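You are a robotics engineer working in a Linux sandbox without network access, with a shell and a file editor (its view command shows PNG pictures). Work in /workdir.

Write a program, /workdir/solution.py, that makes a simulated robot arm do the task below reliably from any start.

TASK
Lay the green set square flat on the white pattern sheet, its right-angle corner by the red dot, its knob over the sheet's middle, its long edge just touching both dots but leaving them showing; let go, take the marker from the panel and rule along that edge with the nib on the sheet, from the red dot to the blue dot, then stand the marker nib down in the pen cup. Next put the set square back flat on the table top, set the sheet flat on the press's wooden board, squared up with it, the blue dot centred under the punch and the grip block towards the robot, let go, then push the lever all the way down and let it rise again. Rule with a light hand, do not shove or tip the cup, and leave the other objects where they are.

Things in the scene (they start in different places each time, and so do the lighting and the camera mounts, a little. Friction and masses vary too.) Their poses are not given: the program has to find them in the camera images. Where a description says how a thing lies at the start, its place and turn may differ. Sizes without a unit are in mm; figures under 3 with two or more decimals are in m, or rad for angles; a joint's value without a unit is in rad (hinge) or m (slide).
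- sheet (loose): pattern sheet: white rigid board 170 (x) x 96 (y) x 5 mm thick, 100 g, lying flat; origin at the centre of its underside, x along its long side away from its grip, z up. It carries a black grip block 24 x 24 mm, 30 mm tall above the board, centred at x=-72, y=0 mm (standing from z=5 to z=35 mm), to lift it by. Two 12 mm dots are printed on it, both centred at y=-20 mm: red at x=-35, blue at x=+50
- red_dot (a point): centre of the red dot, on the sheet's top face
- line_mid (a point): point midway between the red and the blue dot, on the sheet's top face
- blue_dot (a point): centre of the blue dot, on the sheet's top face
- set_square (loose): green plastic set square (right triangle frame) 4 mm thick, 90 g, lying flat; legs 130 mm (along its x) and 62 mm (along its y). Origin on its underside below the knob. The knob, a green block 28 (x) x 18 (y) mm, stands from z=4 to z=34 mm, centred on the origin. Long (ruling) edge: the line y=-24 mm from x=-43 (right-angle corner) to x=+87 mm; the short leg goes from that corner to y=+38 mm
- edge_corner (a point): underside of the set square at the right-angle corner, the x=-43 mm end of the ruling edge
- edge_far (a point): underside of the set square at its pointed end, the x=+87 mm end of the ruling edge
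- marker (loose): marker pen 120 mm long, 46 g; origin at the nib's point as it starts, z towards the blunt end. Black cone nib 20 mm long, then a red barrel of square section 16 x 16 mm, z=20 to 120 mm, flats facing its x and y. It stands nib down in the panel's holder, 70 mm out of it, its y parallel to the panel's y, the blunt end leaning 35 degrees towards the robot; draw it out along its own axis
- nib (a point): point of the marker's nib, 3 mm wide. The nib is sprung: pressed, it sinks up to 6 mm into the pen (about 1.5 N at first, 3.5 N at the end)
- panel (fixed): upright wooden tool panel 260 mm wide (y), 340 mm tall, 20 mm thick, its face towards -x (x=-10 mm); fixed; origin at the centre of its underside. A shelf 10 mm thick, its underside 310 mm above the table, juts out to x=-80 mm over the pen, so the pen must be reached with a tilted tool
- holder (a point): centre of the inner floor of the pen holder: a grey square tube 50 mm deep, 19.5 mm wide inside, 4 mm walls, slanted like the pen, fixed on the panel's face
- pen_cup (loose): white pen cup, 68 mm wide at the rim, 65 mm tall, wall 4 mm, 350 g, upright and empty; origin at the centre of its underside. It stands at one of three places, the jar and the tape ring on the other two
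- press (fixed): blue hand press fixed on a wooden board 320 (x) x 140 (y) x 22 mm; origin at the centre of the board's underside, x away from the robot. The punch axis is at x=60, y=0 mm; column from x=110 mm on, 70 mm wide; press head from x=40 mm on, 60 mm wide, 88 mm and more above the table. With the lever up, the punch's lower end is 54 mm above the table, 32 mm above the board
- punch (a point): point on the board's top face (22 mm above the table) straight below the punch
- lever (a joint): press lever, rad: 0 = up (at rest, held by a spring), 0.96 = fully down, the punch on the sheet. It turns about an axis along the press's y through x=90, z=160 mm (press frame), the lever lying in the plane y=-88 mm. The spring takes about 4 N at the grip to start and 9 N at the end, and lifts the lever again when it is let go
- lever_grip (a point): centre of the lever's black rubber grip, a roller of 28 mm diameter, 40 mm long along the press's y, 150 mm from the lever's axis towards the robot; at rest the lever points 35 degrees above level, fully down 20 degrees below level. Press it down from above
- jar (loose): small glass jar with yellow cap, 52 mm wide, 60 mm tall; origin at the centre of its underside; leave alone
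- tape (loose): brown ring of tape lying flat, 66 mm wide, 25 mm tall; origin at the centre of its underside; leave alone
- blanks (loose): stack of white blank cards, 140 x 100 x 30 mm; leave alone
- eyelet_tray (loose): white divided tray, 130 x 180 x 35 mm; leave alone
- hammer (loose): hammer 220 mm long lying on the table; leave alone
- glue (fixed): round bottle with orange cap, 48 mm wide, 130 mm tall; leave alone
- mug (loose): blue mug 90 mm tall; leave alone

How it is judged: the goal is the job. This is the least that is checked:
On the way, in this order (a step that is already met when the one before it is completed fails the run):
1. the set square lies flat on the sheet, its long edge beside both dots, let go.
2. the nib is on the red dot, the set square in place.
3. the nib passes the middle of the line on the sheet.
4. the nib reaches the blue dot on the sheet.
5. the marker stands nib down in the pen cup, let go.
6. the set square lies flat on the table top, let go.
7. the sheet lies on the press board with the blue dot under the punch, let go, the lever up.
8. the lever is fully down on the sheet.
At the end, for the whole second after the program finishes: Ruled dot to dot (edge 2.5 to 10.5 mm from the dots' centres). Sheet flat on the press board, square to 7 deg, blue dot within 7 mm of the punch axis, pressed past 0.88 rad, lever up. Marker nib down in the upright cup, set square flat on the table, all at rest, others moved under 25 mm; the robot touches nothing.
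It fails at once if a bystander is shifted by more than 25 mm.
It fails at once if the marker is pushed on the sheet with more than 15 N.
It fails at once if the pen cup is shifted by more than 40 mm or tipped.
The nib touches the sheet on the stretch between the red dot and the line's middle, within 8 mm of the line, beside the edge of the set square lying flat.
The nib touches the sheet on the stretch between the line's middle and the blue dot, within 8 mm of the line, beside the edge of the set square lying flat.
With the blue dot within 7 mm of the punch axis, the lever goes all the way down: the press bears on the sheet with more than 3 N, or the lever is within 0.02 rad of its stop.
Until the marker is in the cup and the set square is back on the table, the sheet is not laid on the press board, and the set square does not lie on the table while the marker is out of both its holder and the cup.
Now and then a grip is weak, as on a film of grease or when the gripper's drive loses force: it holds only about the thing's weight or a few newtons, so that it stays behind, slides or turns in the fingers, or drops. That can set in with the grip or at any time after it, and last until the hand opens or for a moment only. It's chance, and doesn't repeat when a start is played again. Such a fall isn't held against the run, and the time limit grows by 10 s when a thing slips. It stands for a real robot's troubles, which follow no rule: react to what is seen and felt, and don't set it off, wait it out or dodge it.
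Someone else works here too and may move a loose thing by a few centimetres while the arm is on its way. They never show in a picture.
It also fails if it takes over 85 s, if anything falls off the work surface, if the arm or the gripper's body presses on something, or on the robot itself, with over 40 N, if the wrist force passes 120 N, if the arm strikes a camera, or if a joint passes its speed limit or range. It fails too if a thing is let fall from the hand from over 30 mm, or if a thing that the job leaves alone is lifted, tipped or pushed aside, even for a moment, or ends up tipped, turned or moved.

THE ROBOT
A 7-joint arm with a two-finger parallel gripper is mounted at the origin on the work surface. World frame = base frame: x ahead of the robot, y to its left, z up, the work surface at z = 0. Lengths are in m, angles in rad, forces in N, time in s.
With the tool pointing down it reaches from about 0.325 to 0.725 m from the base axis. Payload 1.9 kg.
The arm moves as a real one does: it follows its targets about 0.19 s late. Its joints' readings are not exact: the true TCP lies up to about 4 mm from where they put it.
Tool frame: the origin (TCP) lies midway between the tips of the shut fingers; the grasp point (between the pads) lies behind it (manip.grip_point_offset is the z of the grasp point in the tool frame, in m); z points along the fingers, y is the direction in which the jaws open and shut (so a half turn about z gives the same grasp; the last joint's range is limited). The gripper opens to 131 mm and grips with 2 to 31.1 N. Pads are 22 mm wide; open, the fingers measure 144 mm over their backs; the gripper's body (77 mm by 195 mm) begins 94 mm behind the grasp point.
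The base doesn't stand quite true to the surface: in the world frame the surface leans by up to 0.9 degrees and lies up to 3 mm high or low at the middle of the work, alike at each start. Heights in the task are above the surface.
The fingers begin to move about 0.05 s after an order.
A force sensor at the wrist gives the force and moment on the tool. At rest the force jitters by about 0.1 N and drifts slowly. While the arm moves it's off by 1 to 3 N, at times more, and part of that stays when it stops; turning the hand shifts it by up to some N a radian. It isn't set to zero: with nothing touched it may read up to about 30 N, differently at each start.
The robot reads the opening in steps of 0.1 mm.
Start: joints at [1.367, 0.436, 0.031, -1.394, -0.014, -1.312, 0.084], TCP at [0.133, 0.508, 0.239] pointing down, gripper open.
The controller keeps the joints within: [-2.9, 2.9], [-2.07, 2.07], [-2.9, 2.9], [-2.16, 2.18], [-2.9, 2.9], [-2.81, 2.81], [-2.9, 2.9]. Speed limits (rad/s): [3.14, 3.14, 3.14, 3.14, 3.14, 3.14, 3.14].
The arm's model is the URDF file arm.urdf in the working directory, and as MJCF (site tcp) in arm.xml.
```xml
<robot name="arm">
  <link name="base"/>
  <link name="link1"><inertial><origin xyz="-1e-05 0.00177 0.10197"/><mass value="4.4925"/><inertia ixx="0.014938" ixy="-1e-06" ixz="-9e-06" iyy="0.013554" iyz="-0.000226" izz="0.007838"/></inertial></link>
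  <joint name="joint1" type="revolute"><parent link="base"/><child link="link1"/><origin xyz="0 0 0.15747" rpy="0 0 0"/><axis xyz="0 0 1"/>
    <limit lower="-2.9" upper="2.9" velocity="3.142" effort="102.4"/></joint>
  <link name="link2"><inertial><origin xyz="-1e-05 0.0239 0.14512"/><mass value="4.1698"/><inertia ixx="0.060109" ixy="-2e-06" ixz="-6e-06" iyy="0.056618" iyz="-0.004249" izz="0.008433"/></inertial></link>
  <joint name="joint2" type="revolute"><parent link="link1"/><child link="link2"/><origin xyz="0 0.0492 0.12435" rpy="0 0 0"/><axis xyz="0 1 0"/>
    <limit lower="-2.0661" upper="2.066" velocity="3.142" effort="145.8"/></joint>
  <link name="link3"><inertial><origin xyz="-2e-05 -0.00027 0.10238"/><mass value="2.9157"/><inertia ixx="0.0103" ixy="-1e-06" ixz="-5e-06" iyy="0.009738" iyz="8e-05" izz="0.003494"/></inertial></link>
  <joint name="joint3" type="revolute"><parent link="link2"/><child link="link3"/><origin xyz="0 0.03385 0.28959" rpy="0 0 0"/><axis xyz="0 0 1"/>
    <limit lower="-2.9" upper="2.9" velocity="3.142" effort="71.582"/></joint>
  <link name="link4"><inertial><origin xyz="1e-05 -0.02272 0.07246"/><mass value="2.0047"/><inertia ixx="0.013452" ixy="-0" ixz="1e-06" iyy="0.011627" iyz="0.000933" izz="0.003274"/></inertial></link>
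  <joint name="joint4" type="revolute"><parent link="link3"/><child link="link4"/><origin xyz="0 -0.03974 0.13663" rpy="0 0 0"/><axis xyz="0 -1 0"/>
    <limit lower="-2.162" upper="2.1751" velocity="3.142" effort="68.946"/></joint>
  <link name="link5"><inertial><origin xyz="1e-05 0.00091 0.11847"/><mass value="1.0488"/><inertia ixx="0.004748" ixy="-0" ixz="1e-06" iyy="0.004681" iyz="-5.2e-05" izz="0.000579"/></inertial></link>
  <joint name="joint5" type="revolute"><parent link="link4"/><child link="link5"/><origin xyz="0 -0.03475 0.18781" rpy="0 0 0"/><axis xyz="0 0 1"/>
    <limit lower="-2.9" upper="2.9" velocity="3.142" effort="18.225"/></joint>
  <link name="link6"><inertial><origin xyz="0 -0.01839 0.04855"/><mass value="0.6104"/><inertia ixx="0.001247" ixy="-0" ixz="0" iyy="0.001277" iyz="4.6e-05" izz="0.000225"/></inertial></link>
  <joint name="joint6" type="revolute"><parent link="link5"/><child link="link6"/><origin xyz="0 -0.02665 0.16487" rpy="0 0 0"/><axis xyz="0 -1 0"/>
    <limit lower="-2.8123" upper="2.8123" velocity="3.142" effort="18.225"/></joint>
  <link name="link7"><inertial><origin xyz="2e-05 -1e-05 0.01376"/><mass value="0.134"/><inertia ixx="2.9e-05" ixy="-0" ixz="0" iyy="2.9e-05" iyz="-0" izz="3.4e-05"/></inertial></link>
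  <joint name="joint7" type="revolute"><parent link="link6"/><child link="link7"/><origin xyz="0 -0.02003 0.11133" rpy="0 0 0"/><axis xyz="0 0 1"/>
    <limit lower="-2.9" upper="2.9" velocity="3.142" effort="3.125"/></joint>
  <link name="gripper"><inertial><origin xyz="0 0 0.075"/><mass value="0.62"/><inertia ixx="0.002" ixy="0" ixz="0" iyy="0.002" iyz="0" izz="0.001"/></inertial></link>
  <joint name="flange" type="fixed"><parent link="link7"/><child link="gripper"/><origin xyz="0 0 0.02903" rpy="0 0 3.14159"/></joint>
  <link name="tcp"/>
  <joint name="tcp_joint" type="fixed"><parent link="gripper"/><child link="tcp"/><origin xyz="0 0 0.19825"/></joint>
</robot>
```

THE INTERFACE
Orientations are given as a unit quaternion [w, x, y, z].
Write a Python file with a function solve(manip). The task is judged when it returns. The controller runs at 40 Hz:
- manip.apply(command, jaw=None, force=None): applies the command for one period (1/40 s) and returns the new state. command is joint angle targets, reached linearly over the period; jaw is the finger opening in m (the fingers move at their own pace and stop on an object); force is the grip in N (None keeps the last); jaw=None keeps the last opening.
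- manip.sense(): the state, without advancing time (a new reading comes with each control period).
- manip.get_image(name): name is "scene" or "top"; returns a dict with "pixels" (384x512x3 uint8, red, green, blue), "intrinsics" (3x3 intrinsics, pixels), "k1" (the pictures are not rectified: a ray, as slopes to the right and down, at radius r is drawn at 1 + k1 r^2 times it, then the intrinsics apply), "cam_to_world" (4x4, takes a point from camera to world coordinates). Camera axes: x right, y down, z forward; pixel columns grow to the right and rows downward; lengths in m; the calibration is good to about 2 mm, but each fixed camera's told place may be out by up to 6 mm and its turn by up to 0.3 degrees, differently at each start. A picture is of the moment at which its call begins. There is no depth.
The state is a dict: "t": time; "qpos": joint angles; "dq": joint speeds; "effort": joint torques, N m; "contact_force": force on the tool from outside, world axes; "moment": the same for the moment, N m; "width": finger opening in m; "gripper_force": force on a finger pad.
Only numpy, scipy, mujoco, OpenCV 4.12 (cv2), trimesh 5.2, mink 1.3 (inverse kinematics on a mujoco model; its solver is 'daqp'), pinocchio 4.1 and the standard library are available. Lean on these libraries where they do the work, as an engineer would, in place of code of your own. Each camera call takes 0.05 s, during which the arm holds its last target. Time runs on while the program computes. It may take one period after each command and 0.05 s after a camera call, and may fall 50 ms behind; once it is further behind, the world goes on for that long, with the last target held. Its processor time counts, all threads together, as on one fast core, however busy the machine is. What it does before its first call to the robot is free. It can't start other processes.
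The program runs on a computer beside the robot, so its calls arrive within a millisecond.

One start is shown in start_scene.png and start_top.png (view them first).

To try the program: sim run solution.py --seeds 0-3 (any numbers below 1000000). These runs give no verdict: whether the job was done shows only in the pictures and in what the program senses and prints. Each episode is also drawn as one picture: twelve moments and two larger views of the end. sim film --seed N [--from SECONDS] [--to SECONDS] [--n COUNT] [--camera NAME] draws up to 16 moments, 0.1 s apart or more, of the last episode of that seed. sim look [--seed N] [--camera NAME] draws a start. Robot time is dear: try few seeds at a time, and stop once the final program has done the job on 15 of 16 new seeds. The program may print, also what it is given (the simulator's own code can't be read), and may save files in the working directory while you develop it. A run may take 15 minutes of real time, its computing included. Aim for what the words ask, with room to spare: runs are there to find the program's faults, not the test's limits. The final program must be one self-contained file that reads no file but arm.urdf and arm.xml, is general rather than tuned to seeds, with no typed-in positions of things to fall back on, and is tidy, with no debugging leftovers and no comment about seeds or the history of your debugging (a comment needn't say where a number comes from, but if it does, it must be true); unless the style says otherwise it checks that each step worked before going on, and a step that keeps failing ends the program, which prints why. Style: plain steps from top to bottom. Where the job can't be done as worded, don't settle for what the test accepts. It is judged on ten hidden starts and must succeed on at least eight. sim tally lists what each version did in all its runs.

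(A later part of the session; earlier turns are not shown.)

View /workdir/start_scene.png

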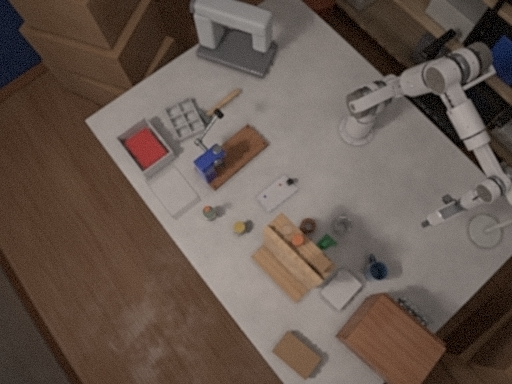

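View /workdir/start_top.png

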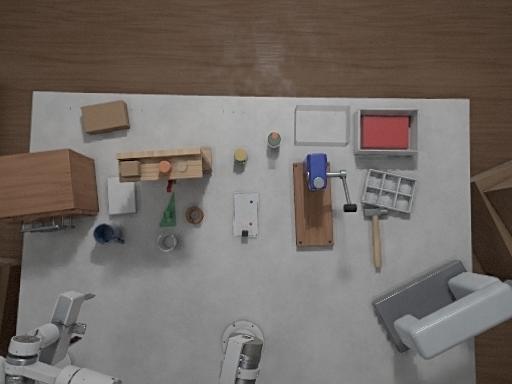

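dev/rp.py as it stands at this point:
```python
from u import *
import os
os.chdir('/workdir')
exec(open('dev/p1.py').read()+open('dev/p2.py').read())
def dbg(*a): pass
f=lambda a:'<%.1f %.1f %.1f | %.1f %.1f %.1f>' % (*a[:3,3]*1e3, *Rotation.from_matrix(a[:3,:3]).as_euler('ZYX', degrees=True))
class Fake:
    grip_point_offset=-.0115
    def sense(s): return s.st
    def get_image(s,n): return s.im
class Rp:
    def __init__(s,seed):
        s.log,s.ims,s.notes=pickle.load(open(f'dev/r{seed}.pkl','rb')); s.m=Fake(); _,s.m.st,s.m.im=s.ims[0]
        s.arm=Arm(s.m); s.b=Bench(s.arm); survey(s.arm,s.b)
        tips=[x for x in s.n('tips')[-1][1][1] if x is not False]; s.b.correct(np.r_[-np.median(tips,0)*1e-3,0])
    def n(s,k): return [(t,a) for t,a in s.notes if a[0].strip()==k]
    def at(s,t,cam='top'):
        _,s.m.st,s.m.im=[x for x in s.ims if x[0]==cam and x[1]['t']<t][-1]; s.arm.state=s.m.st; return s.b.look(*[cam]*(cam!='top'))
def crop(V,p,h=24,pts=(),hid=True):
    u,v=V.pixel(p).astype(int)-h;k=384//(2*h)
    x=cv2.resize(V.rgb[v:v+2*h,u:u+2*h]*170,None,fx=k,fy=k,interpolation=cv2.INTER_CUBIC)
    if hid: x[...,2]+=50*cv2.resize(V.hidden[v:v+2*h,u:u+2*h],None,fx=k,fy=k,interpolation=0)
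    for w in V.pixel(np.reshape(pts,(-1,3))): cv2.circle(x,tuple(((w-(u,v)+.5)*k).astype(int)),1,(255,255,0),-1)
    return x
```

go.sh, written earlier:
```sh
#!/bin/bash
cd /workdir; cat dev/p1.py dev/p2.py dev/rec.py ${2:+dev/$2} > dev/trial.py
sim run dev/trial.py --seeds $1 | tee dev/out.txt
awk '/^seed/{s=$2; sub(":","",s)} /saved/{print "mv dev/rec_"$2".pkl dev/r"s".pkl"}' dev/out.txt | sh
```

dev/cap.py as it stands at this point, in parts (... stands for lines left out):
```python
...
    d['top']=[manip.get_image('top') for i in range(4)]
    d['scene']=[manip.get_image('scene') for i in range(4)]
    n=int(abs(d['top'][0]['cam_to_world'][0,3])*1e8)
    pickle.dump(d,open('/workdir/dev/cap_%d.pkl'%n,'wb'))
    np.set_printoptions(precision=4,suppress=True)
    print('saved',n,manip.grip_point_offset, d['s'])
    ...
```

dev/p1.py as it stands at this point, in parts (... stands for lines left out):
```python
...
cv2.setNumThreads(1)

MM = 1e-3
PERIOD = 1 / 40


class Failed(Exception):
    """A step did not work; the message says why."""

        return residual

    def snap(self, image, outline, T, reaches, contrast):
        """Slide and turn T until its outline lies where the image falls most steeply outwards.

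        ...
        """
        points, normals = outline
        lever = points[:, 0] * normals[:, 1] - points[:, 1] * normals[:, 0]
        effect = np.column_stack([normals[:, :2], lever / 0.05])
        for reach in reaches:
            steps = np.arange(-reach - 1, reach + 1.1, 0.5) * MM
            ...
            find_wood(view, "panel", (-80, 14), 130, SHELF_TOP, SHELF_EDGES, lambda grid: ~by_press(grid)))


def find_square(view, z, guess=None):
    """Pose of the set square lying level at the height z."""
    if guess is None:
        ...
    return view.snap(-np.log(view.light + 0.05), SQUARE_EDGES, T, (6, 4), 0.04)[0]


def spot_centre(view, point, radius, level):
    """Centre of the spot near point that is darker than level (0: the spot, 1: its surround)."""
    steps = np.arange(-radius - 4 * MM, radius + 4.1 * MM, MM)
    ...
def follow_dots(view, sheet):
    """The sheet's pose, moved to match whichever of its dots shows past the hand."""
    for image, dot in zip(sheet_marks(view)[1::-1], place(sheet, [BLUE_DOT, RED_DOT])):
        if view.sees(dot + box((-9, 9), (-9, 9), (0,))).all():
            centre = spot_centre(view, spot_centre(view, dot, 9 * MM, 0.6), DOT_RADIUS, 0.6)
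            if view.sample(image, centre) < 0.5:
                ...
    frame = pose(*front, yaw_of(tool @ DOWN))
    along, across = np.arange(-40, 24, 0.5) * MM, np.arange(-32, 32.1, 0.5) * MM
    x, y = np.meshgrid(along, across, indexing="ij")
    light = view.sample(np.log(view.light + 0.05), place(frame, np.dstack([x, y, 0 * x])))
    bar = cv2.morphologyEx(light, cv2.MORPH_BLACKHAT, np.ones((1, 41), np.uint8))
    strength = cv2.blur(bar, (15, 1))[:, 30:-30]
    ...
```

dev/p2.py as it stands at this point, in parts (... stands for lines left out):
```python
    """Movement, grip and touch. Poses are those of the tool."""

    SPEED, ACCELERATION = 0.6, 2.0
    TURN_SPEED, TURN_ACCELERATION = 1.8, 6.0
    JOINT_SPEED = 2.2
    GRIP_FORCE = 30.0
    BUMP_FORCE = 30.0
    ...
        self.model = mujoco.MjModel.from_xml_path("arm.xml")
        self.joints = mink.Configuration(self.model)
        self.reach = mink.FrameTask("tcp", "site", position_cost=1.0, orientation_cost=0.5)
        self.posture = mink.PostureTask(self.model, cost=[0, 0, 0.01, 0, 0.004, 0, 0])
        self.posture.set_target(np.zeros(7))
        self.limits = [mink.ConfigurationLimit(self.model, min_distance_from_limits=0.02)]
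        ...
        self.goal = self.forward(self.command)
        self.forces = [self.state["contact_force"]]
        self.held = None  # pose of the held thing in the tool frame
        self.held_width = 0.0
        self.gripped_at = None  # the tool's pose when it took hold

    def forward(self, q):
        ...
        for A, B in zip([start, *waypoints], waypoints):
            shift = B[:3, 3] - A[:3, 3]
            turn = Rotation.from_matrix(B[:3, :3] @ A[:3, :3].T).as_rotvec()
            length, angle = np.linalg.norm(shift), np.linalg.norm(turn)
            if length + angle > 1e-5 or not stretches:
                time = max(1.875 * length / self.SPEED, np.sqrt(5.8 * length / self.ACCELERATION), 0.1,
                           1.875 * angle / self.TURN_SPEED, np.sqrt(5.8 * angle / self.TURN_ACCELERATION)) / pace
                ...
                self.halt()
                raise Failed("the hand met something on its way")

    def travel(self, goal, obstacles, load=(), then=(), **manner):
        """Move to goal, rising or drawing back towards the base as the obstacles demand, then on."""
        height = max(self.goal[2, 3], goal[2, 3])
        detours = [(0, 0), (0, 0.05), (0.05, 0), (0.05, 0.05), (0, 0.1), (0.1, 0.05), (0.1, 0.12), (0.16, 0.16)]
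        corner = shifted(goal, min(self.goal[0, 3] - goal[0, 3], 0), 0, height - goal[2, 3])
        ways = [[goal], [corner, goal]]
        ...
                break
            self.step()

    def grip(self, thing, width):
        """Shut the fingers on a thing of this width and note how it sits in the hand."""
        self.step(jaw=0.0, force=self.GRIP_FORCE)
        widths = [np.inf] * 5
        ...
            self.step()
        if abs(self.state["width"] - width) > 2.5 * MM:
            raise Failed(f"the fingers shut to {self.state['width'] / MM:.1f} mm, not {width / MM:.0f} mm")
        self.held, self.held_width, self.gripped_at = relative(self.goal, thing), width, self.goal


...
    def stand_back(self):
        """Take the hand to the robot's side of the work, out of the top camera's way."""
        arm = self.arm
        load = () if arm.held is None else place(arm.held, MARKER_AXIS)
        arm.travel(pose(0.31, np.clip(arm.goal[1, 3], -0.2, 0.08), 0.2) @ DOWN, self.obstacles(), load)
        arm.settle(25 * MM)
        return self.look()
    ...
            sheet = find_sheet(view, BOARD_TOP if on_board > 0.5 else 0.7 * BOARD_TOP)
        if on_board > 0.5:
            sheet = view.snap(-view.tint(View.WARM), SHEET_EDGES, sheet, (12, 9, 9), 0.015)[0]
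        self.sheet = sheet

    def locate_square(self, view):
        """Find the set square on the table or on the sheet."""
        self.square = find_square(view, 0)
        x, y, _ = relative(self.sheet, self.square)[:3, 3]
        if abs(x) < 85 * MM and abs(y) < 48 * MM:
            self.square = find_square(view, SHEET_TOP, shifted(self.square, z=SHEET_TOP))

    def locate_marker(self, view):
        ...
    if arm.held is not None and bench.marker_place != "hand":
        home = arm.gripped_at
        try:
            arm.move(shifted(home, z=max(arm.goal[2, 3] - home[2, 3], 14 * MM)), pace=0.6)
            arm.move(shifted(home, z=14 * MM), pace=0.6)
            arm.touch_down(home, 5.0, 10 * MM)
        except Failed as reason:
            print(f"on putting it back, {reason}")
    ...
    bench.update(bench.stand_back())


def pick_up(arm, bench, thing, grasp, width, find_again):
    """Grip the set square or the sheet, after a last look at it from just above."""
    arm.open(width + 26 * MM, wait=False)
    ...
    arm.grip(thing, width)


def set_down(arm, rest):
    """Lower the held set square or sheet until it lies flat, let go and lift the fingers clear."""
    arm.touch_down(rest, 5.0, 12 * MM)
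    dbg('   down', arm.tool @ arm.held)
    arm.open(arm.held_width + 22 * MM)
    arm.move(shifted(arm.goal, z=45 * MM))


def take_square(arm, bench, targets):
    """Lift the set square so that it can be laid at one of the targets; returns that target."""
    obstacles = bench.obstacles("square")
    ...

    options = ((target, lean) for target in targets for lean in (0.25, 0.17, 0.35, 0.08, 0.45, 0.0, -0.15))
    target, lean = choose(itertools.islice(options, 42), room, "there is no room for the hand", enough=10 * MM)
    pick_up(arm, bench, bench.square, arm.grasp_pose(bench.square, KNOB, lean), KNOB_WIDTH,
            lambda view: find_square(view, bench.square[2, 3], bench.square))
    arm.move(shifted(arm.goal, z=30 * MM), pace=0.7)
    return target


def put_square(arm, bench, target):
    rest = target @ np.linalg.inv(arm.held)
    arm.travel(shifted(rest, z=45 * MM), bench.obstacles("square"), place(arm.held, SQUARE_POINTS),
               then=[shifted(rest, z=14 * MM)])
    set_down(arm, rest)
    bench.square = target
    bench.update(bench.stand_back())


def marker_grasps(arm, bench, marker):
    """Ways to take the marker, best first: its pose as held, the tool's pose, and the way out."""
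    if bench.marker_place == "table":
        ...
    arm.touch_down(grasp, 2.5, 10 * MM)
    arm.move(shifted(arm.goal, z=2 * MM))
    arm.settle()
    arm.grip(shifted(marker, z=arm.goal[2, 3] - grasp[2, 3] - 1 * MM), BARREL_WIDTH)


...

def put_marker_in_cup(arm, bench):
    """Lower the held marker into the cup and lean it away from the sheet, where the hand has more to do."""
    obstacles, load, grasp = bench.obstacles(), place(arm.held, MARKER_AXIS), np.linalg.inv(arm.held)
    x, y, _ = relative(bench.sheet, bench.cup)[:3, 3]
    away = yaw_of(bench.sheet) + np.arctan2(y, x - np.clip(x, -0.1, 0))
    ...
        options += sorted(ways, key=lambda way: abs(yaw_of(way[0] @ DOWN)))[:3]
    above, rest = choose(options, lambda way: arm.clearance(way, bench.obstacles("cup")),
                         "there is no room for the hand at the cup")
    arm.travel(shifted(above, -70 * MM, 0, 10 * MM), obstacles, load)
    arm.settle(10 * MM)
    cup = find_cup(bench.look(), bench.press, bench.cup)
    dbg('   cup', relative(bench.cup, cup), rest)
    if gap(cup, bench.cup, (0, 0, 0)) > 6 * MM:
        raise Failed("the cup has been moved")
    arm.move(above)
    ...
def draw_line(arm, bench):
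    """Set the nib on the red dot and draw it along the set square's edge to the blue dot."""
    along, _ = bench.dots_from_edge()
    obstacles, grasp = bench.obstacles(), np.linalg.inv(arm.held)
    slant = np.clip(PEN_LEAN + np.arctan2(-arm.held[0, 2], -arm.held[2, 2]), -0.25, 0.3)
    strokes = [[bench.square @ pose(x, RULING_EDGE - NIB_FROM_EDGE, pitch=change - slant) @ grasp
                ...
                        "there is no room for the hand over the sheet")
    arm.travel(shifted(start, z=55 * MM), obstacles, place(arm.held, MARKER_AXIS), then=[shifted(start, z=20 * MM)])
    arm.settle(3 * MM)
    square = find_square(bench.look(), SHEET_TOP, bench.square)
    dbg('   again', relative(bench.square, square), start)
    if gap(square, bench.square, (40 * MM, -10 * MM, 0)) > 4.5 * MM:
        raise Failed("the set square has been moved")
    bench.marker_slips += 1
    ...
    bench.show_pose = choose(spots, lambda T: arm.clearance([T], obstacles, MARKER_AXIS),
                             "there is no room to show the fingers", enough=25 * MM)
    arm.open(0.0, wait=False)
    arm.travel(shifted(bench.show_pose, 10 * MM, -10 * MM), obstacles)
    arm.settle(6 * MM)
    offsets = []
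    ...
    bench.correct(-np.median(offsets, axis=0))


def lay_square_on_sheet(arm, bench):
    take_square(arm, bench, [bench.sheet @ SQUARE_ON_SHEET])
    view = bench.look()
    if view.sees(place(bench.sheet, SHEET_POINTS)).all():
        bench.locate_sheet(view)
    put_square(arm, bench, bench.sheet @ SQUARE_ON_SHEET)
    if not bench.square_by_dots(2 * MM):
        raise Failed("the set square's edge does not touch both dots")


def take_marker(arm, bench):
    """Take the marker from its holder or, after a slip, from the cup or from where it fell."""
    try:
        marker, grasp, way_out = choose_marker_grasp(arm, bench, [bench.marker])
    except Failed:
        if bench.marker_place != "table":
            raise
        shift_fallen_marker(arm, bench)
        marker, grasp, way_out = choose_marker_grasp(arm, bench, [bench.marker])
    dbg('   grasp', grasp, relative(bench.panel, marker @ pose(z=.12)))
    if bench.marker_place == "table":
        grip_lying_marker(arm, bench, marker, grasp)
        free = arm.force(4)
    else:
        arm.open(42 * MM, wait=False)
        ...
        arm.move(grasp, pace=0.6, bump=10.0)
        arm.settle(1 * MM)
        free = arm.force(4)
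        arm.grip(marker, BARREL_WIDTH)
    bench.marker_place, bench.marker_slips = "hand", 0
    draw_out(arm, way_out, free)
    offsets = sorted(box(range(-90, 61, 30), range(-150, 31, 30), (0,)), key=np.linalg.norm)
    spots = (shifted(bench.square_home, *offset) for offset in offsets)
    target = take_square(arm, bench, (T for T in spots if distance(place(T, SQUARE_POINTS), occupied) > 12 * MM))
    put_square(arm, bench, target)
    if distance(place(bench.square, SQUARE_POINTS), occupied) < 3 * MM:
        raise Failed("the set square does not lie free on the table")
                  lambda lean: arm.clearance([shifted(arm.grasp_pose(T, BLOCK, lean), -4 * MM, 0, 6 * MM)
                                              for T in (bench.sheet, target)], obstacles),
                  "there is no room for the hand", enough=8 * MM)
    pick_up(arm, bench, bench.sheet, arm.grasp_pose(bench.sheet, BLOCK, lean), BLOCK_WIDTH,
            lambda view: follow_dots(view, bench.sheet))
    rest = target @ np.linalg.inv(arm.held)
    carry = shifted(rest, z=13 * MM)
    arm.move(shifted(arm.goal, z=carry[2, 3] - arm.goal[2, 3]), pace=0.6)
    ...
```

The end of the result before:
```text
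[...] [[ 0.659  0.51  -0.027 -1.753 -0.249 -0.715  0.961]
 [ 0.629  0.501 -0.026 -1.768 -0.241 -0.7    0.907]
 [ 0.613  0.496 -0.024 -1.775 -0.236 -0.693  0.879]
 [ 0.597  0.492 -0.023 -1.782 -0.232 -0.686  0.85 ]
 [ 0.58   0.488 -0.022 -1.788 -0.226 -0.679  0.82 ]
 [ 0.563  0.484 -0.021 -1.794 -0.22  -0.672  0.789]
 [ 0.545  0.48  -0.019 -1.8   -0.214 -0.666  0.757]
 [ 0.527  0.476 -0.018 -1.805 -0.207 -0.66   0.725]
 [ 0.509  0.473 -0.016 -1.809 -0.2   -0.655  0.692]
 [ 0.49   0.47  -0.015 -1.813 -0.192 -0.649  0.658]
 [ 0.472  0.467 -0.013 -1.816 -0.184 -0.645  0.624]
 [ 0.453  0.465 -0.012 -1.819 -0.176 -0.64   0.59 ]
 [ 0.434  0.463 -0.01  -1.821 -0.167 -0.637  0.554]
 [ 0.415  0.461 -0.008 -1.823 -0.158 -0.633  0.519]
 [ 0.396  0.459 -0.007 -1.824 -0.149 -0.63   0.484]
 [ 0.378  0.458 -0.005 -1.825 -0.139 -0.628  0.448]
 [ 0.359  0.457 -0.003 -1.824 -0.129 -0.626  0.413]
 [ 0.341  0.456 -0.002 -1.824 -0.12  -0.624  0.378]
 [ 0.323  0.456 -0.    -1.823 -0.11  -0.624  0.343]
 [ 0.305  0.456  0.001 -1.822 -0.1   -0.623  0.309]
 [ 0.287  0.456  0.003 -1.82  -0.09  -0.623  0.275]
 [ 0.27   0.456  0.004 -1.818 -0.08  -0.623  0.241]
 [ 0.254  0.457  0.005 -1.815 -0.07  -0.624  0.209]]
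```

```bash
cd /workdir/dev; cat > ed.py <<'E'
import re
class F:
    def __init__(s,p): s.p='/workdir/dev/'+p; s.s=open(s.p).read()
    def rep(s,a,b,n=1):
        assert s.s.count(a)==n,(s.s.count(a),a)
        s.s=s.s.replace(a,b)
    def between(s,a,b,new):
        i=s.s.index(a); j=s.s.index(b,i+1) if b else len(s.s); s.s=s.s[:i]+new+s.s[j:]
    def save(s): open(s.p,'w').write(s.s)
A=F('p1.py');B=F('p2.py')
E
python3 - <<'E'
from ed import *
A.rep('''    def snap(self, image, outline, T, reaches, contrast):''','''    def snap(self, image, outline, T, reaches, contrast, turn=True):''')
A.rep("lever / 0.05])","turn * lever / 0.05])")
A.between("def find_square(","def spot_centre",'''def find_square(view, z):
    """Pose of the set square lying level at the height z."""
    green = (view.tint(View.GREEN) > 0.1) & (view.rgb[..., 1] > 1.08 * view.rgb[..., 2])
    patches = view.blobs(green, z + 4 * MM, 60, 900)
    if not patches:
        raise Failed("the set square is not to be seen")
    centre, heading = long_axis(patches[0])
    residual = view.mismatch(View.GREEN, SQUARE_PARTS, patches[0])
    guess = min((pose(*centre[:2], z, heading + 0.25 + turn) for turn in (0, np.pi)),
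                key=lambda T: np.linalg.norm(residual(T)))
    return follow_square(view, guess, turn=True)


def follow_square(view, guess, turn=False):
    """Pose of the set square near guess, from as much of it as shows; the heading is kept unless turn is set."""
    def moved(p):
        return guess @ pose(p[0] * MM, p[1] * MM, yaw=p[2] / 50 if turn else 0)

    residual = view.mismatch(View.GREEN, SQUARE_PARTS, place(guess, SQUARE_CORNERS))
    T = moved(fit(lambda p: residual(moved(p)), 2 + turn))
    if np.sum(residual(T) ** 2) > 0.4:
        raise Failed("the set square's outline is not to be made out")
    return view.snap(-np.log(view.light + 0.05), SQUARE_EDGES, T, (6, 4), 0.04, turn)[0]


''')
A.between("    light = view.sample(np.log(view.light + 0.05), place(frame","    section =",'''    light = view.sample(view.light, place(frame, np.dstack([x, y, 0 * x])))
    bar = 1 - light / cv2.morphologyEx(light, cv2.MORPH_CLOSE, np.ones((1, 45), np.uint8))
    strength = cv2.blur(bar, (19, 1))[:, 30:-30]
    column = strength.sum(0).argmax()
    profile = strength[:, column]
    full = np.median(profile[8:36])
    tip = 30 + np.argmax(profile[30:] < 0.4 * full)
    if full < 0.2 or tip <= 36:
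        return None
''')
A.rep("box((-9, 9), (-9, 9), (0,))).all()","box((-7, 7), (-7, 7), (0,))).all()")
B.rep('''            length, angle = np.linalg.norm(shift), np.linalg.norm(turn)
''','''            swing = np.arctan2(B[1, 3], B[0, 3]) - np.arctan2(A[1, 3], A[0, 3])
            length, angle = np.linalg.norm(shift), max(abs(swing), np.linalg.norm(turn - (0, 0, swing)))
''')
B.rep("= 1.8, 6.0","= 2.0, 7.0");B.rep("JOINT_SPEED = 2.2","JOINT_SPEED = 2.4");B.rep("0.01, 0, 0.004","0.01, 0, 0.006")
B.rep("TRIES = 4","TRIES = 5")
# the load travels with the grip
B.rep("        self.held_width = 0.0\n","        self.held_width, self.held_points = 0.0, None\n")
B.rep("def grip(self, thing, width):","def grip(self, thing, width, points):")
B.rep('thing of this width and note','thing of this width and extent, and note')
B.rep("self.held, self.held_width, self.gripped_at = relative(self.goal, thing), width, self.goal","self.held, self.held_width, self.held_points = relative(self.goal, thing), width, points\n        self.gripped_at = self.goal")
B.rep("obstacles, load=(), then=(), **manner):","obstacles, then=(), **manner):")
B.rep("        height = max(self.goal[2, 3], goal[2, 3])\n","        load = () if self.held is None else place(self.held, self.held_points)\n        height = max(self.goal[2, 3], goal[2, 3])\n")
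B.rep("        load = () if arm.held is None else place(arm.held, MARKER_AXIS)\n","");B.rep("self.obstacles(), load)","self.obstacles())")
B.rep("obstacles, load, grasp = bench.obstacles(), place(arm.held, MARKER_AXIS), np","obstacles, grasp = bench.obstacles(), np")
B.rep("10 * MM), obstacles, load)","10 * MM), obstacles)")
B.s=re.sub(r", place\(arm.held, [A-Z_]+\)","",B.s)
B.rep("1 * MM), BARREL_WIDTH)","1 * MM), BARREL_WIDTH, MARKER_AXIS)");B.rep("arm.grip(marker, BARREL_WIDTH)","arm.grip(marker, BARREL_WIDTH, MARKER_AXIS)")
B.rep('''            arm.move(shifted(home, z=max(arm.goal[2, 3] - home[2, 3], 14 * MM)), pace=0.6)
            arm.move(shifted(home, z=14 * MM), pace=0.6)
''','''            arm.travel(shifted(home, z=35 * MM), bench.obstacles("square", "sheet"), pace=0.7)
''')
B.between("def pick_up","def take_square",'''def reach_for(arm, bench, thing, grasp, width, follow):
    """Bring the open fingers around the set square's knob or the sheet's block, after a last look from just above."""
    arm.open(width + 26 * MM, wait=False)
    arm.travel(shifted(grasp, z=70 * MM), bench.obstacles(), then=[shifted(grasp, z=36 * MM)])
    arm.settle(12 * MM)
    again = follow(bench.look(), thing)
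    dbg('   again', relative(thing, again), grasp)
    if gap(thing, again, ORIGIN) > 9 * MM:
        raise Failed("it has been moved")
    arm.move(grasp, pace=0.5, bump=8.0)
    arm.settle(1.5 * MM)


def set_down(arm, rest, misplacement=None):
    """Lower the held thing until it lies flat, take out any misplacement that is seen, let go and lift clear."""
    arm.touch_down(rest, 4.0, 12 * MM)
    if misplacement is not None:
        error = misplacement()
        dbg('   misplaced', error * 1e3)
        if 0.7 * MM < np.linalg.norm(error) < 12 * MM:
            rest = shifted(arm.goal, *-error)
            arm.move(shifted(arm.goal, z=3 * MM), shifted(rest, z=3 * MM), pace=0.5)
            arm.touch_down(rest, 4.0, 6 * MM)
    laid = arm.goal @ arm.held
    dbg('   down', laid)
    arm.open(arm.held_width + 22 * MM)
    arm.move(shifted(arm.goal, z=45 * MM))
    return laid


''')
B.rep('''    pick_up(arm, bench, bench.square, arm.grasp_pose(bench.square, KNOB, lean), KNOB_WIDTH,
            lambda view: find_square(view, bench.square[2, 3], bench.square))
''','''    reach_for(arm, bench, bench.square, arm.grasp_pose(bench.square, KNOB, lean), KNOB_WIDTH, follow_square)
    arm.grip(bench.square, KNOB_WIDTH, SQUARE_POINTS)
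''')
B.between("def put_square","def marker_grasps",'''def carry_square(arm, bench, target):
    """Bring the held set square to just above target; returns the tool's pose for laying it there."""
    rest = target @ np.linalg.inv(arm.held)
    arm.travel(shifted(rest, z=45 * MM), bench.obstacles("square"), then=[shifted(rest, z=12 * MM)])
    return rest


''')
B.rep("find_square(view, SHEET_TOP, shifted(self.square, z=SHEET_TOP))","follow_square(view, shifted(self.square, z=SHEET_TOP), turn=True)")
B.rep("find_square(bench.look(), SHEET_TOP, bench.square)","follow_square(bench.look(), bench.square)")
B.rep("(40 * MM, -10 * MM, 0)) > 4.5 * MM","ORIGIN) > 8 * MM")
B.rep("bench.cup, (0, 0, 0))","bench.cup, ORIGIN)")
A.rep("PERIOD = 1 / 40\n","PERIOD = 1 / 40\nORIGIN = np.zeros(3)\n")
B.between("def lay_square_on_sheet","def take_marker",'''def lay_square_on_sheet(arm, bench):
    def off_the_line():
        seen = follow_square(bench.look(), target)
        return target[:3, 1] * relative(target, seen)[1, 3]

    take_square(arm, bench, [bench.sheet @ SQUARE_ON_SHEET])
    view = bench.look()
    if view.sees(place(bench.sheet, SHEET_POINTS)).all():
        bench.locate_sheet(view)
    target = bench.sheet @ SQUARE_ON_SHEET
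    laid = set_down(arm, carry_square(arm, bench, target), off_the_line)
    bench.square = target
    bench.update(bench.stand_back())
    # The jaws centred the knob, so where the edge shows tells the camera's sideways error here.
    error = relative(laid, bench.square)[1, 3]
    dbg('   camera', error * 1e3)
    if abs(error) < 7 * MM:
        bench.correct(-error * target[:3, 1])
    if not bench.square_by_dots(2 * MM):
        raise Failed("the set square's edge does not touch both dots")


''')
B.rep("    put_square(arm, bench, target)\n","    set_down(arm, carry_square(arm, bench, target))\n    bench.square = target\n    bench.update(bench.stand_back())\n")
B.rep('''    pick_up(arm, bench, bench.sheet, arm.grasp_pose(bench.sheet, BLOCK, lean), BLOCK_WIDTH,
            lambda view: follow_dots(view, bench.sheet))
''','''    reach_for(arm, bench, bench.sheet, arm.grasp_pose(bench.sheet, BLOCK, lean), BLOCK_WIDTH, follow_dots)
    arm.grip(bench.sheet, BLOCK_WIDTH, SHEET_POINTS)
''')
B.rep("    set_down(arm, rest)\n    bench.sheet = target\n    bench.update(bench.stand_back())\n",'''    laid = set_down(arm, rest, lambda: (follow_dots(bench.look(), target) - target)[:3, 3])
    bench.sheet = target
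    bench.update(bench.stand_back())
    error = relative(laid, bench.sheet)[1, 3]
    dbg('   camera', error * 1e3)
    if abs(error) < 7 * MM:
        bench.correct(-error * target[:3, 1])
''')
B.rep("        self.sheet = sheet\n",'''        # With the set square against them the dots are harder to read: keep the clear reading if it still fits.
        crowded = self.square is not None and self.square[2, 3] > 0
        if not crowded or gap(sheet, self.sheet, SHEET_MARKS) > 2.5 * MM:
            self.sheet = sheet
''')
A.save();B.save()
E
python3 -c "
from rp import *
for sd in (2,3,4):
    r=Rp(sd); t0=r.n('tips')[0][0]
    print([ (find_fingertips(r.at(s['t']+.001),r.arm.tool)*1e3).round(1)[:2] for n,s,im in r.ims if t0-.6<s['t']<t0])
    for t,a in r.n('again')[1:]:
        T=[x for x in r.n('seen') if x[0]<t][-1][1][2]; print(f(relative(T,follow_square(r.at(t),T))))
" && ./go.sh 2-4
```

```text
[array([2. , 0.7]), array([2.5, 0.5]), array([1.5, 0.5]), array([2.5, 0.8]), array([ 2.5, -0.3])]
<2.8 -0.8 0.0 | 0.0 0.0 0.0>
<6.1 -1.3 0.0 | 0.0 0.0 0.0>
<6.4 -1.2 0.0 | -0.0 0.0 0.0>
[array([ 2., -0.]), array([ 1.5, -0.1]), array([ 1. , -0.2]), array([2., 0.]), array([ 1. , -0.1])]
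<4.2 -0.8 0.0 | 0.0 0.0 0.0>
<1.6 0.4 0.0 | 0.0 0.0 0.0>
<1.1 0.0 0.0 | 0.0 0.0 0.0>
[array([2.5, 0. ]), array([ 2.5, -0.4]), array([ 2.5, -0. ]), array([2.5, 0. ]), array([ 2.5, -0.3])]
<0.6 -0.2 0.0 | 0.0 0.0 0.0>
<-1.2 0.2 0.0 | -0.0 0.0 0.0>
<-1.3 0.2 0.0 | 0.0 0.0 0.0>
seed 2: ran (58.65 s, 0.07 s of it while the program computed)
  peaks (forces smoothed over 0.04 s; joint_speed as a share of its limit): {'wrist_N': 21.97, 'joint_speed': 0.7}; upsets: ['set_square was moved 19 mm at 4.5 s']
  printed:
    0.00 == survey
    0.10    cupscore 0.635
    0.10    seen <545.7 -72.2 0.0 | 3.9 0.0 0.0> <463.1 323.7 0.0 | 9.1 0.0 0.0> <676.0 32.0 0.0 | 0.0 0.0 0.0> holder <661.6 257.8 109.7 | -7.6 -35.0 0.0> 5
    0.10 == match_camera_to_arm
    3.25 tips [array([3.5, 2.2]), array([3.5, 1.7]), array([3. , 1.4]), array([4. , 1.9]), array([4. , 1.1])] <620.0 -140.0 200.0 | 0.0 -43.0 180.0>
    3.25 == lay_square_on_sheet
    5.25    again <17.8 -12.1 0.0 | 0.0 0.0 0.0> <462.5 322.5 10.9 | 9.1 -14.3 180.0>
    5.2 s, lay_square_on_sheet: it has been moved
    6.72    cupscore 0.578
    6.72    seen <542.8 -73.5 0.0 | 3.5 0.0 0.0> <476.3 312.7 0.0 | 9.4 0.0 0.0> <672.0 30.0 0.0 | 0.0 0.0 0.0> holder <657.3 256.5 109.7 | -7.6 -35.0 0.0> 5
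    6.72 == lay_square_on_sheet
    8.00    again <2.9 -0.6 0.0 | -0.0 0.0 0.0> <479.1 313.2 10.9 | 9.4 -14.3 180.0>
    13.07    misplaced [ 0.15 -2.39 -0.  ]
    14.32    down <542.1 -61.1 5.9 | 3.5 0.0 0.0>
    15.85    cupscore 0.545
    15.85    seen <543.5 -71.5 0.0 | 4.4 0.0 0.0> <543.2 -62.6 5.0 | 4.2 0.0 0.0> <672.0 30.0 0.0 | 0.0 0.0 0.0> holder <657.5 256.6 109.7 | -7.6 -35.0 0.0> 5
    15.85    camera -1.534
    15.85    dots [-35.31  49.69] [5.08 4.75]
    15.85 == take_marker
    15.85    grasp <612.2 264.1 178.8 | -7.6 -46.5 180.0> <-104.0 1.3 208.0 | -0.0 -35.0 0.0>
    19.00    PADFORCE 17.9
    19.02    PADFORCE 12.5
    19.90    PADFORCE 30.0
    20.23    give [0. 0. 0.]
    20.23 == rule_line
    20.23    dots [-35.31  49.69] [5.08 4.75]
    22.77    fit 8.829 10.104 1.328 0.037
    22.77    inhand <-11.3 -0.0 10.8 | 0.0 7.2 -0.0> <645.5 -140.4 133.3 | 0.0 -24.2 -0.1>
    23.88    again <4.9 -1.2 0.0 | 0.0 0.0 0.0> <522.6 -92.1 76.9 | 4.2 -11.5 180.0>
    24.77    nib <509.2 -93.4 15.7 | 4.2 7.2 -0.1>
    27.82    load 1.649 2.675
    28.27 == stand_marker_in_cup
    29.25    fit -1.752 2.763 1.300 0.048
    29.25    inhand <2.4 0.0 2.8 | -0.0 -1.4 -0.0> <645.7 -139.2 135.1 | 0.1 -25.1 0.1>
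    30.12    cupscore 0.463
    30.12    cup <2.1 -1.5 0.0 | 0.0 0.0 0.0> <683.7 40.8 71.1 | 38.3 -2.9 180.0>
    32.55    cupfloor <667.8 27.5 17.7 | 38.3 14.3 -0.1>
    34.38    cupscore 0.283
    34.38    seen <543.4 -70.0 0.0 | 4.4 0.0 0.0> <543.2 -61.1 5.0 | 4.0 0.0 0.0> <671.9 31.5 0.0 | 0.0 0.0 0.0> cup <655.5 18.3 4.0 | 39.1 34.2 0.0> 5
    34.38    dots [-35.32  49.68] [5.12 4.62]
    34.38 == return_square_to_table
    35.58    again <5.5 -1.3 0.0 | -0.0 0.0 0.0> <546.0 -60.9 15.9 | 4.0 -14.3 180.0>
    40.70    down <459.6 323.6 -0.7 | 9.1 0.0 0.0>
    42.33    cupscore 0.290
    42.33    seen <543.2 -71.9 0.0 | 3.6 0.0 0.0> <461.3 321.9 0.0 | 10.1 0.0 0.0> <671.9 31.5 0.0 | 0.0 0.0 0.0> cup <655.2 17.6 4.0 | 39.8 34.6 0.0> 5
    42.33 == lay_sheet_in_press
    43.50    again <-0.4 0.2 0.0 | 0.0 0.0 0.0> <473.6 -76.2 10.7 | 3.6 -11.5 180.0>
    45.35    lifted <-1.6 -0.6 0.0 | 0.0 0.0 -0.0>
    48.17    misplaced [0. 0. 0.]
    48.17    down <556.4 -268.9 22.7 | 6.5 0.0 0.0>
    49.62    cupscore 0.304
    49.62    seen <555.1 -270.6 22.0 | 5.9 0.0 0.0> <461.3 322.0 0.0 | 9.9 0.0 0.0> <671.9 31.5 0.0 | 0.0 0.0 0.0> cup <655.5 18.0 4.0 | 39.5 34.3 -0.0> 6
    49.62    camera -1.463
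    49.62    punch [-1.77 -2.04  0.  ] -0.663
    49.62 == work_lever
    49.62    punch [-1.77 -2.04  0.  ] -0.663
    54.35    bottom 0.997 21.369 0.002 [-9.92  4.36 19.26]
    57.27    cupscore 0.282
    57.27    seen <555.2 -269.2 22.0 | 6.1 0.0 0.0> <461.2 323.4 0.0 | 10.1 0.0 0.0> <671.7 33.0 0.0 | 0.0 0.0 0.0> cup <655.1 19.3 4.0 | 39.6 34.4 -0.0> 6
    57.27    punch [-1.45 -1.99  0.  ] -0.435
    Done after 57.2 s.
    saved 41132297
seed 3: ran (53.11 s, 0.06 s of it while the program computed)
  peaks (forces smoothed over 0.04 s; joint_speed as a share of its limit): {'wrist_N': 110.44, 'joint_speed': 0.68}; upsets: ['set_square was moved 25 mm at 1.3 s']
  printed:
    /workdir/dev/trial.py:840: UserWarning: Gimbal lock detected. Setting third angle to zero since it is not possible to uniquely determine all angles.
      dbg('   seen', self.sheet, self.square, self.cup, self.marker_place, self.marker, len(self.bystanders))
    0.00 == survey
    0.10    cupscore 0.858
    0.10    seen <480.2 42.8 0.0 | 3.9 0.0 0.0> <481.2 287.6 0.0 | 9.3 0.0 0.0> <640.0 14.0 0.0 | 0.0 0.0 0.0> holder <671.9 270.7 109.7 | -3.4 -35.0 0.0> 4
    0.10 == match_camera_to_arm
    3.27 tips [array([-2.5, -3.7]), array([-2.5, -3.7]), array([-3. , -4.1]), array([-2. , -3.5]), array([-2.5, -3.6])] <590.0 -100.0 200.0 | 0.0 -43.0 180.0>
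    3.27 == lay_square_on_sheet
    5.03    again <-5.3 22.9 0.0 | 0.0 0.0 0.0> <486.5 291.7 10.9 | 9.3 -14.3 180.0>
    5.0 s, lay_square_on_sheet: it has been moved
    6.47    cupscore 0.840
    6.47    seen <482.6 46.6 0.0 | 3.9 0.0 0.0> <471.0 313.2 0.0 | 9.4 0.0 0.0> <644.0 18.0 0.0 | 0.0 0.0 0.0> holder <674.5 274.3 109.7 | -3.4 -35.0 0.0> 4
    6.47 == lay_square_on_sheet
    7.72    again <4.0 -0.9 0.0 | -0.0 0.0 0.0> <473.8 313.7 10.9 | 9.4 -14.3 180.0>
    8.95    PADFORCE 16.9
    8.97    PADFORCE 7.6
    9.4 s, lay_square_on_sheet: it slipped out of the fingers
    11.10    cupscore 0.839
    11.10    seen <482.7 46.6 0.0 | 3.9 0.0 0.0> <469.7 307.8 0.0 | 9.7 0.0 0.0> <644.0 18.0 0.0 | 0.0 0.0 0.0> holder <674.9 274.2 109.7 | -3.4 -35.0 0.0> 4
    11.10 == lay_square_on_sheet
    12.35    again <4.4 -0.9 0.0 | -0.0 0.0 0.0> <472.5 308.2 10.9 | 9.7 -14.3 180.0>
    17.15    misplaced [ 0.16 -2.42 -0.  ]
    18.48    down <481.9 58.9 5.6 | 3.9 0.0 0.0>
    19.93    cupscore 0.834
    19.93    seen <482.7 46.5 0.0 | 3.9 0.0 0.0> <482.6 56.4 5.0 | 4.5 0.0 0.0> <644.0 18.0 0.0 | 0.0 0.0 0.0> holder <674.4 274.4 109.7 | -3.4 -35.0 0.0> 5
    19.93    camera -2.546
    19.93    dots [-35.92  49.07] [5.47 6.45]
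    19.93 == take_marker
    19.93    grasp <628.7 279.6 178.8 | -3.4 -46.5 180.0> <-101.0 -2.0 208.0 | -0.0 -35.0 -0.0>
    24.48    give [0. 0. 0.]
    24.48 == rule_line
    24.48    dots [-35.92  49.07] [5.47 6.45]
    26.95    fit 8.835 5.343 2.495 0.013
    26.95    inhand <-11.9 -0.0 6.1 | -0.0 7.2 0.0> <617.9 -100.4 129.0 | 0.0 -24.3 -0.1>
    28.12    again <3.7 -0.9 0.0 | 0.0 0.0 0.0> <462.1 27.7 81.6 | 4.5 -11.5 180.0>
    29.32    nib <448.2 26.6 9.4 | 4.5 7.2 -0.0>
    32.38    load 1.899 3.109
    32.83 == stand_marker_in_cup
    33.85    fit -0.965 0.611 2.532 0.010
    33.85    inhand <1.4 0.0 0.6 | 0.0 -0.8 0.0> <617.3 -99.5 128.1 | -0.1 -24.7 0.1>
    34.88    cupscore 0.842
    34.88    cup <-1.8 -0.5 0.0 | 0.0 0.0 0.0> <660.7 17.6 77.7 | -10.0 -3.6 180.0>
    37.62    cupfloor <638.1 21.7 10.1 | -10.0 14.3 0.0>
    39.38    cupscore 0.351
    39.38    seen <482.5 49.1 0.0 | 3.9 0.0 0.0> <482.4 59.0 5.0 | 4.4 0.0 0.0> <608.0 -32.0 0.0 | 0.0 0.0 0.0> table <598.3 35.3 8.0 | -14.9 90.0 0.0> 5
    39.38    dots [-35.78  49.21] [5.6  6.41]
    39.3 s, stand_marker_in_cup: the marker is not in the cup
    40.30    cupscore 0.335
    40.30    seen <482.5 49.1 0.0 | 3.9 0.0 0.0> <482.5 58.9 5.0 | 4.5 0.0 0.0> <608.0 -32.0 0.0 | 0.0 0.0 0.0> table <598.7 35.9 8.0 | -15.1 90.0 0.0> 5
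    40.30 == stand_marker_in_cup
    40.30 == take_marker
    41.7 s, take_marker: the hand met something on its way
    43.33    cupscore 0.261
    43.33    seen <482.5 49.1 0.0 | 3.9 0.0 0.0> <482.5 58.9 5.0 | 4.5 0.0 0.0> <608.0 -32.0 0.0 | 0.0 0.0 0.0> table <417.1 18.6 8.0 | 176.2 90.0 0.0> 4
    43.33 == take_marker
    44.2 s, take_marker: the hand met something on its way
    45.30    cupscore 0.293
    45.30    seen <482.5 49.1 0.0 | 3.9 0.0 0.0> <482.4 58.9 5.0 | 4.6 0.0 0.0> <608.0 -32.0 0.0 | 0.0 0.0 0.0> table <377.2 -0.9 8.0 | 155.9 90.0 0.0> 5
    45.30 == take_marker
    49.4 s, take_marker: the fingers shut to 0.5 mm, not 16 mm
    50.83    cupscore 0.270
    50.8 s, take_marker: the marker is not to be seen
    51.75    cupscore 0.277
    51.7 s, take_marker: the marker is not to be seen
    Stopped: take_marker failed 5 times, last because the marker is not to be seen.
    saved 42435721
seed 4: ran (70.1 s, 0.12 s of it while the program computed)
  peaks (forces smoothed over 0.04 s; joint_speed as a share of its limit): {'wrist_N': 22.04, 'joint_speed': 0.71}
  printed:
    0.00 == survey
    0.10    cupscore 0.800
    0.15    seen <549.6 -4.9 0.0 | 13.4 0.0 0.0> <452.0 347.8 0.0 | -17.4 0.0 0.0> <678.0 66.0 0.0 | 0.0 0.0 0.0> holder <639.1 300.5 109.7 | -2.5 -35.0 -0.0> 4
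    0.15 == match_camera_to_arm
    3.33 tips [array([-9.5,  0.9]), array([-9. ,  0.7]), array([-9.5,  0.7]), array([-9.,  1.]), array([-9.5,  0.8])] <590.0 -100.0 200.0 | 0.0 -43.0 180.0>
    3.33 == lay_square_on_sheet
    5.58    again <4.4 -1.2 0.0 | 0.0 0.0 0.0> <464.2 346.1 10.9 | -17.4 -14.3 180.0>
    10.85    misplaced [ 0.4  -1.69 -0.  ]
    12.12    down <556.3 5.8 5.9 | 13.5 0.0 0.0>
    13.68    cupscore 0.770
    13.68    seen <559.0 -3.8 0.0 | 14.4 0.0 0.0> <554.5 2.5 5.0 | 13.3 0.0 0.0> <688.0 64.0 0.0 | 0.0 0.0 0.0> holder <648.7 299.4 109.7 | -2.5 -35.0 -0.0> 4
    13.68    camera -2.710
    13.68    dots [-31.64  53.34] [3.86 2.23]
    13.6 s, lay_square_on_sheet: the set square's edge does not touch both dots
    14.60    cupscore 0.688
    14.60    seen <558.4 -1.1 0.0 | 14.4 0.0 0.0> <554.0 5.2 5.0 | 13.3 0.0 0.0> <688.0 68.0 0.0 | 0.0 0.0 0.0> holder <647.5 302.1 109.7 | -2.5 -35.0 -0.0> 4
    14.60 == lay_square_on_sheet
    15.78    again <-2.0 0.4 0.0 | 0.0 0.0 0.0> <556.7 5.8 15.9 | 13.3 -14.3 180.0>
    17.00    PADFORCE 16.9
    17.02    PADFORCE 7.4
    17.4 s, lay_square_on_sheet: it slipped out of the fingers
    19.07    cupscore 0.764
    19.07    seen <558.4 -1.1 0.0 | 14.4 0.0 0.0> <553.0 5.3 5.0 | 13.3 0.0 0.0> <688.0 68.0 0.0 | 0.0 0.0 0.0> holder <648.1 301.9 109.7 | -2.5 -35.0 -0.0> 4
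    19.07 == lay_square_on_sheet
    20.25    again <-1.6 0.3 0.0 | -0.0 0.0 0.0> <555.8 6.0 15.9 | 13.3 -14.3 180.0>
    21.48    PADFORCE 18.6
    21.50    PADFORCE 13.7
    21.70    PADFORCE 30.0
    23.62    misplaced [-0.25  0.99  0.  ]
    24.93    down <556.2 7.6 7.5 | 14.4 0.0 0.0>
    26.48    cupscore 0.787
    26.48    seen <558.4 -1.1 0.0 | 14.4 0.0 0.0> <556.0 7.7 5.0 | 14.0 0.0 0.0> <688.0 68.0 0.0 | 0.0 0.0 0.0> holder <648.2 302.0 109.7 | -2.5 -35.0 -0.0> 4
    26.48    camera 0.216
    26.48    dots [-34.69  50.3 ] [5.46 4.81]
    26.48 == take_marker
    26.48    grasp <602.8 303.8 178.8 | -2.5 -46.5 180.0> <-102.9 0.4 208.0 | 0.0 -35.0 -0.0>
    30.68    give [0.01 0.   0.  ]
    30.68 == rule_line
    30.68    dots [-34.69  50.3 ] [5.46 4.81]
    33.20    fit 12.980 9.258 2.104 0.037
    33.20    inhand <-16.7 -0.0 10.8 | -0.0 10.6 -0.0> <611.5 -100.0 130.5 | 0.0 -20.9 -0.1>
    34.30    again <-1.4 0.3 0.0 | -0.0 0.0 0.0> <547.0 -25.1 76.9 | 14.0 -11.5 180.0>
    35.27    nib <528.8 -29.9 13.9 | 14.0 10.6 -0.1>
    38.33    load 1.582 2.845
    38.77 == stand_marker_in_cup
    39.77    fit 3.865 3.706 2.067 0.054
    39.77    inhand <-5.3 0.0 3.9 | 0.0 3.2 0.0> <605.1 -98.9 131.8 | 0.2 -17.4 -0.0>
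    40.83    cupscore 0.564
    40.83    cup <-0.1 0.2 0.0 | 0.0 0.0 0.0> <693.3 85.2 70.9 | 73.1 -10.9 180.0>
    43.25    cupfloor <687.0 61.7 17.8 | 73.0 14.3 -0.1>
    45.23    cupscore 0.299
    45.23    seen <558.5 -1.3 0.0 | 14.4 0.0 0.0> <556.3 7.6 5.0 | 14.1 0.0 0.0> <688.1 67.8 0.0 | 0.0 0.0 0.0> cup <671.1 72.2 4.0 | -14.7 32.0 0.0> 4
    45.23    dots [-34.95  50.05] [5.4 4.9]
    45.23 == return_square_to_table
    46.42    again <-1.7 0.3 0.0 | 0.0 0.0 0.0> <559.0 8.3 15.9 | 14.1 -14.3 180.0>
    51.70    down <460.9 349.4 -0.7 | -17.4 0.0 0.0>
    53.38    cupscore 0.275
    53.38    seen <558.8 -3.3 0.0 | 13.5 0.0 0.0> <463.2 348.2 0.0 | -16.7 0.0 0.0> <688.1 67.8 0.0 | 0.0 0.0 0.0> cup <671.2 72.2 4.0 | -14.6 31.9 -0.0> 4
    53.38 == lay_sheet_in_press
    54.52    again <-0.4 -0.0 0.0 | -0.0 0.0 0.0> <491.0 -19.6 10.7 | 13.5 -11.5 180.0>
    56.38    lifted <-0.6 0.3 0.0 | -0.0 0.0 0.0>
    59.33    misplaced [0. 0. 0.]
    59.33    down <609.1 -253.2 22.7 | -6.3 0.0 0.0>
    60.83    cupscore 0.256
    60.83    seen <605.9 -252.6 22.0 | -7.1 0.0 0.0> <463.2 348.3 0.0 | -17.1 0.0 0.0> <688.1 67.8 0.0 | 0.0 0.0 0.0> cup <669.2 72.6 4.0 | -14.3 33.2 0.0> 5
    60.83    camera 0.281
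    60.83    punch [-3.46 -0.44 -0.  ] -0.832
    60.83 == work_lever
    60.83    punch [-3.46 -0.44 -0.  ] -0.832
    65.70    bottom 1.002 21.360 0.002 [-9.96  5.95 18.76]
    68.72    cupscore 0.260
    68.72    seen <605.7 -252.8 22.0 | -6.9 0.0 0.0> <463.2 348.0 0.0 | -17.1 0.0 0.0> <688.0 67.5 0.0 | 0.0 0.0 0.0> cup <669.0 72.4 4.0 | -14.5 33.3 -0.0> 4
    68.72    punch [-3.62 -0.17 -0.  ] -0.625
    Done after 68.7 s.
    saved 40094036
seed 2 drawn, picture: /workdir/pics/film_24_2.png
seed 3 drawn, picture: /workdir/pics/film_24_3.png
seed 4 drawn, picture: /workdir/pics/film_24_4.png
3 run
```

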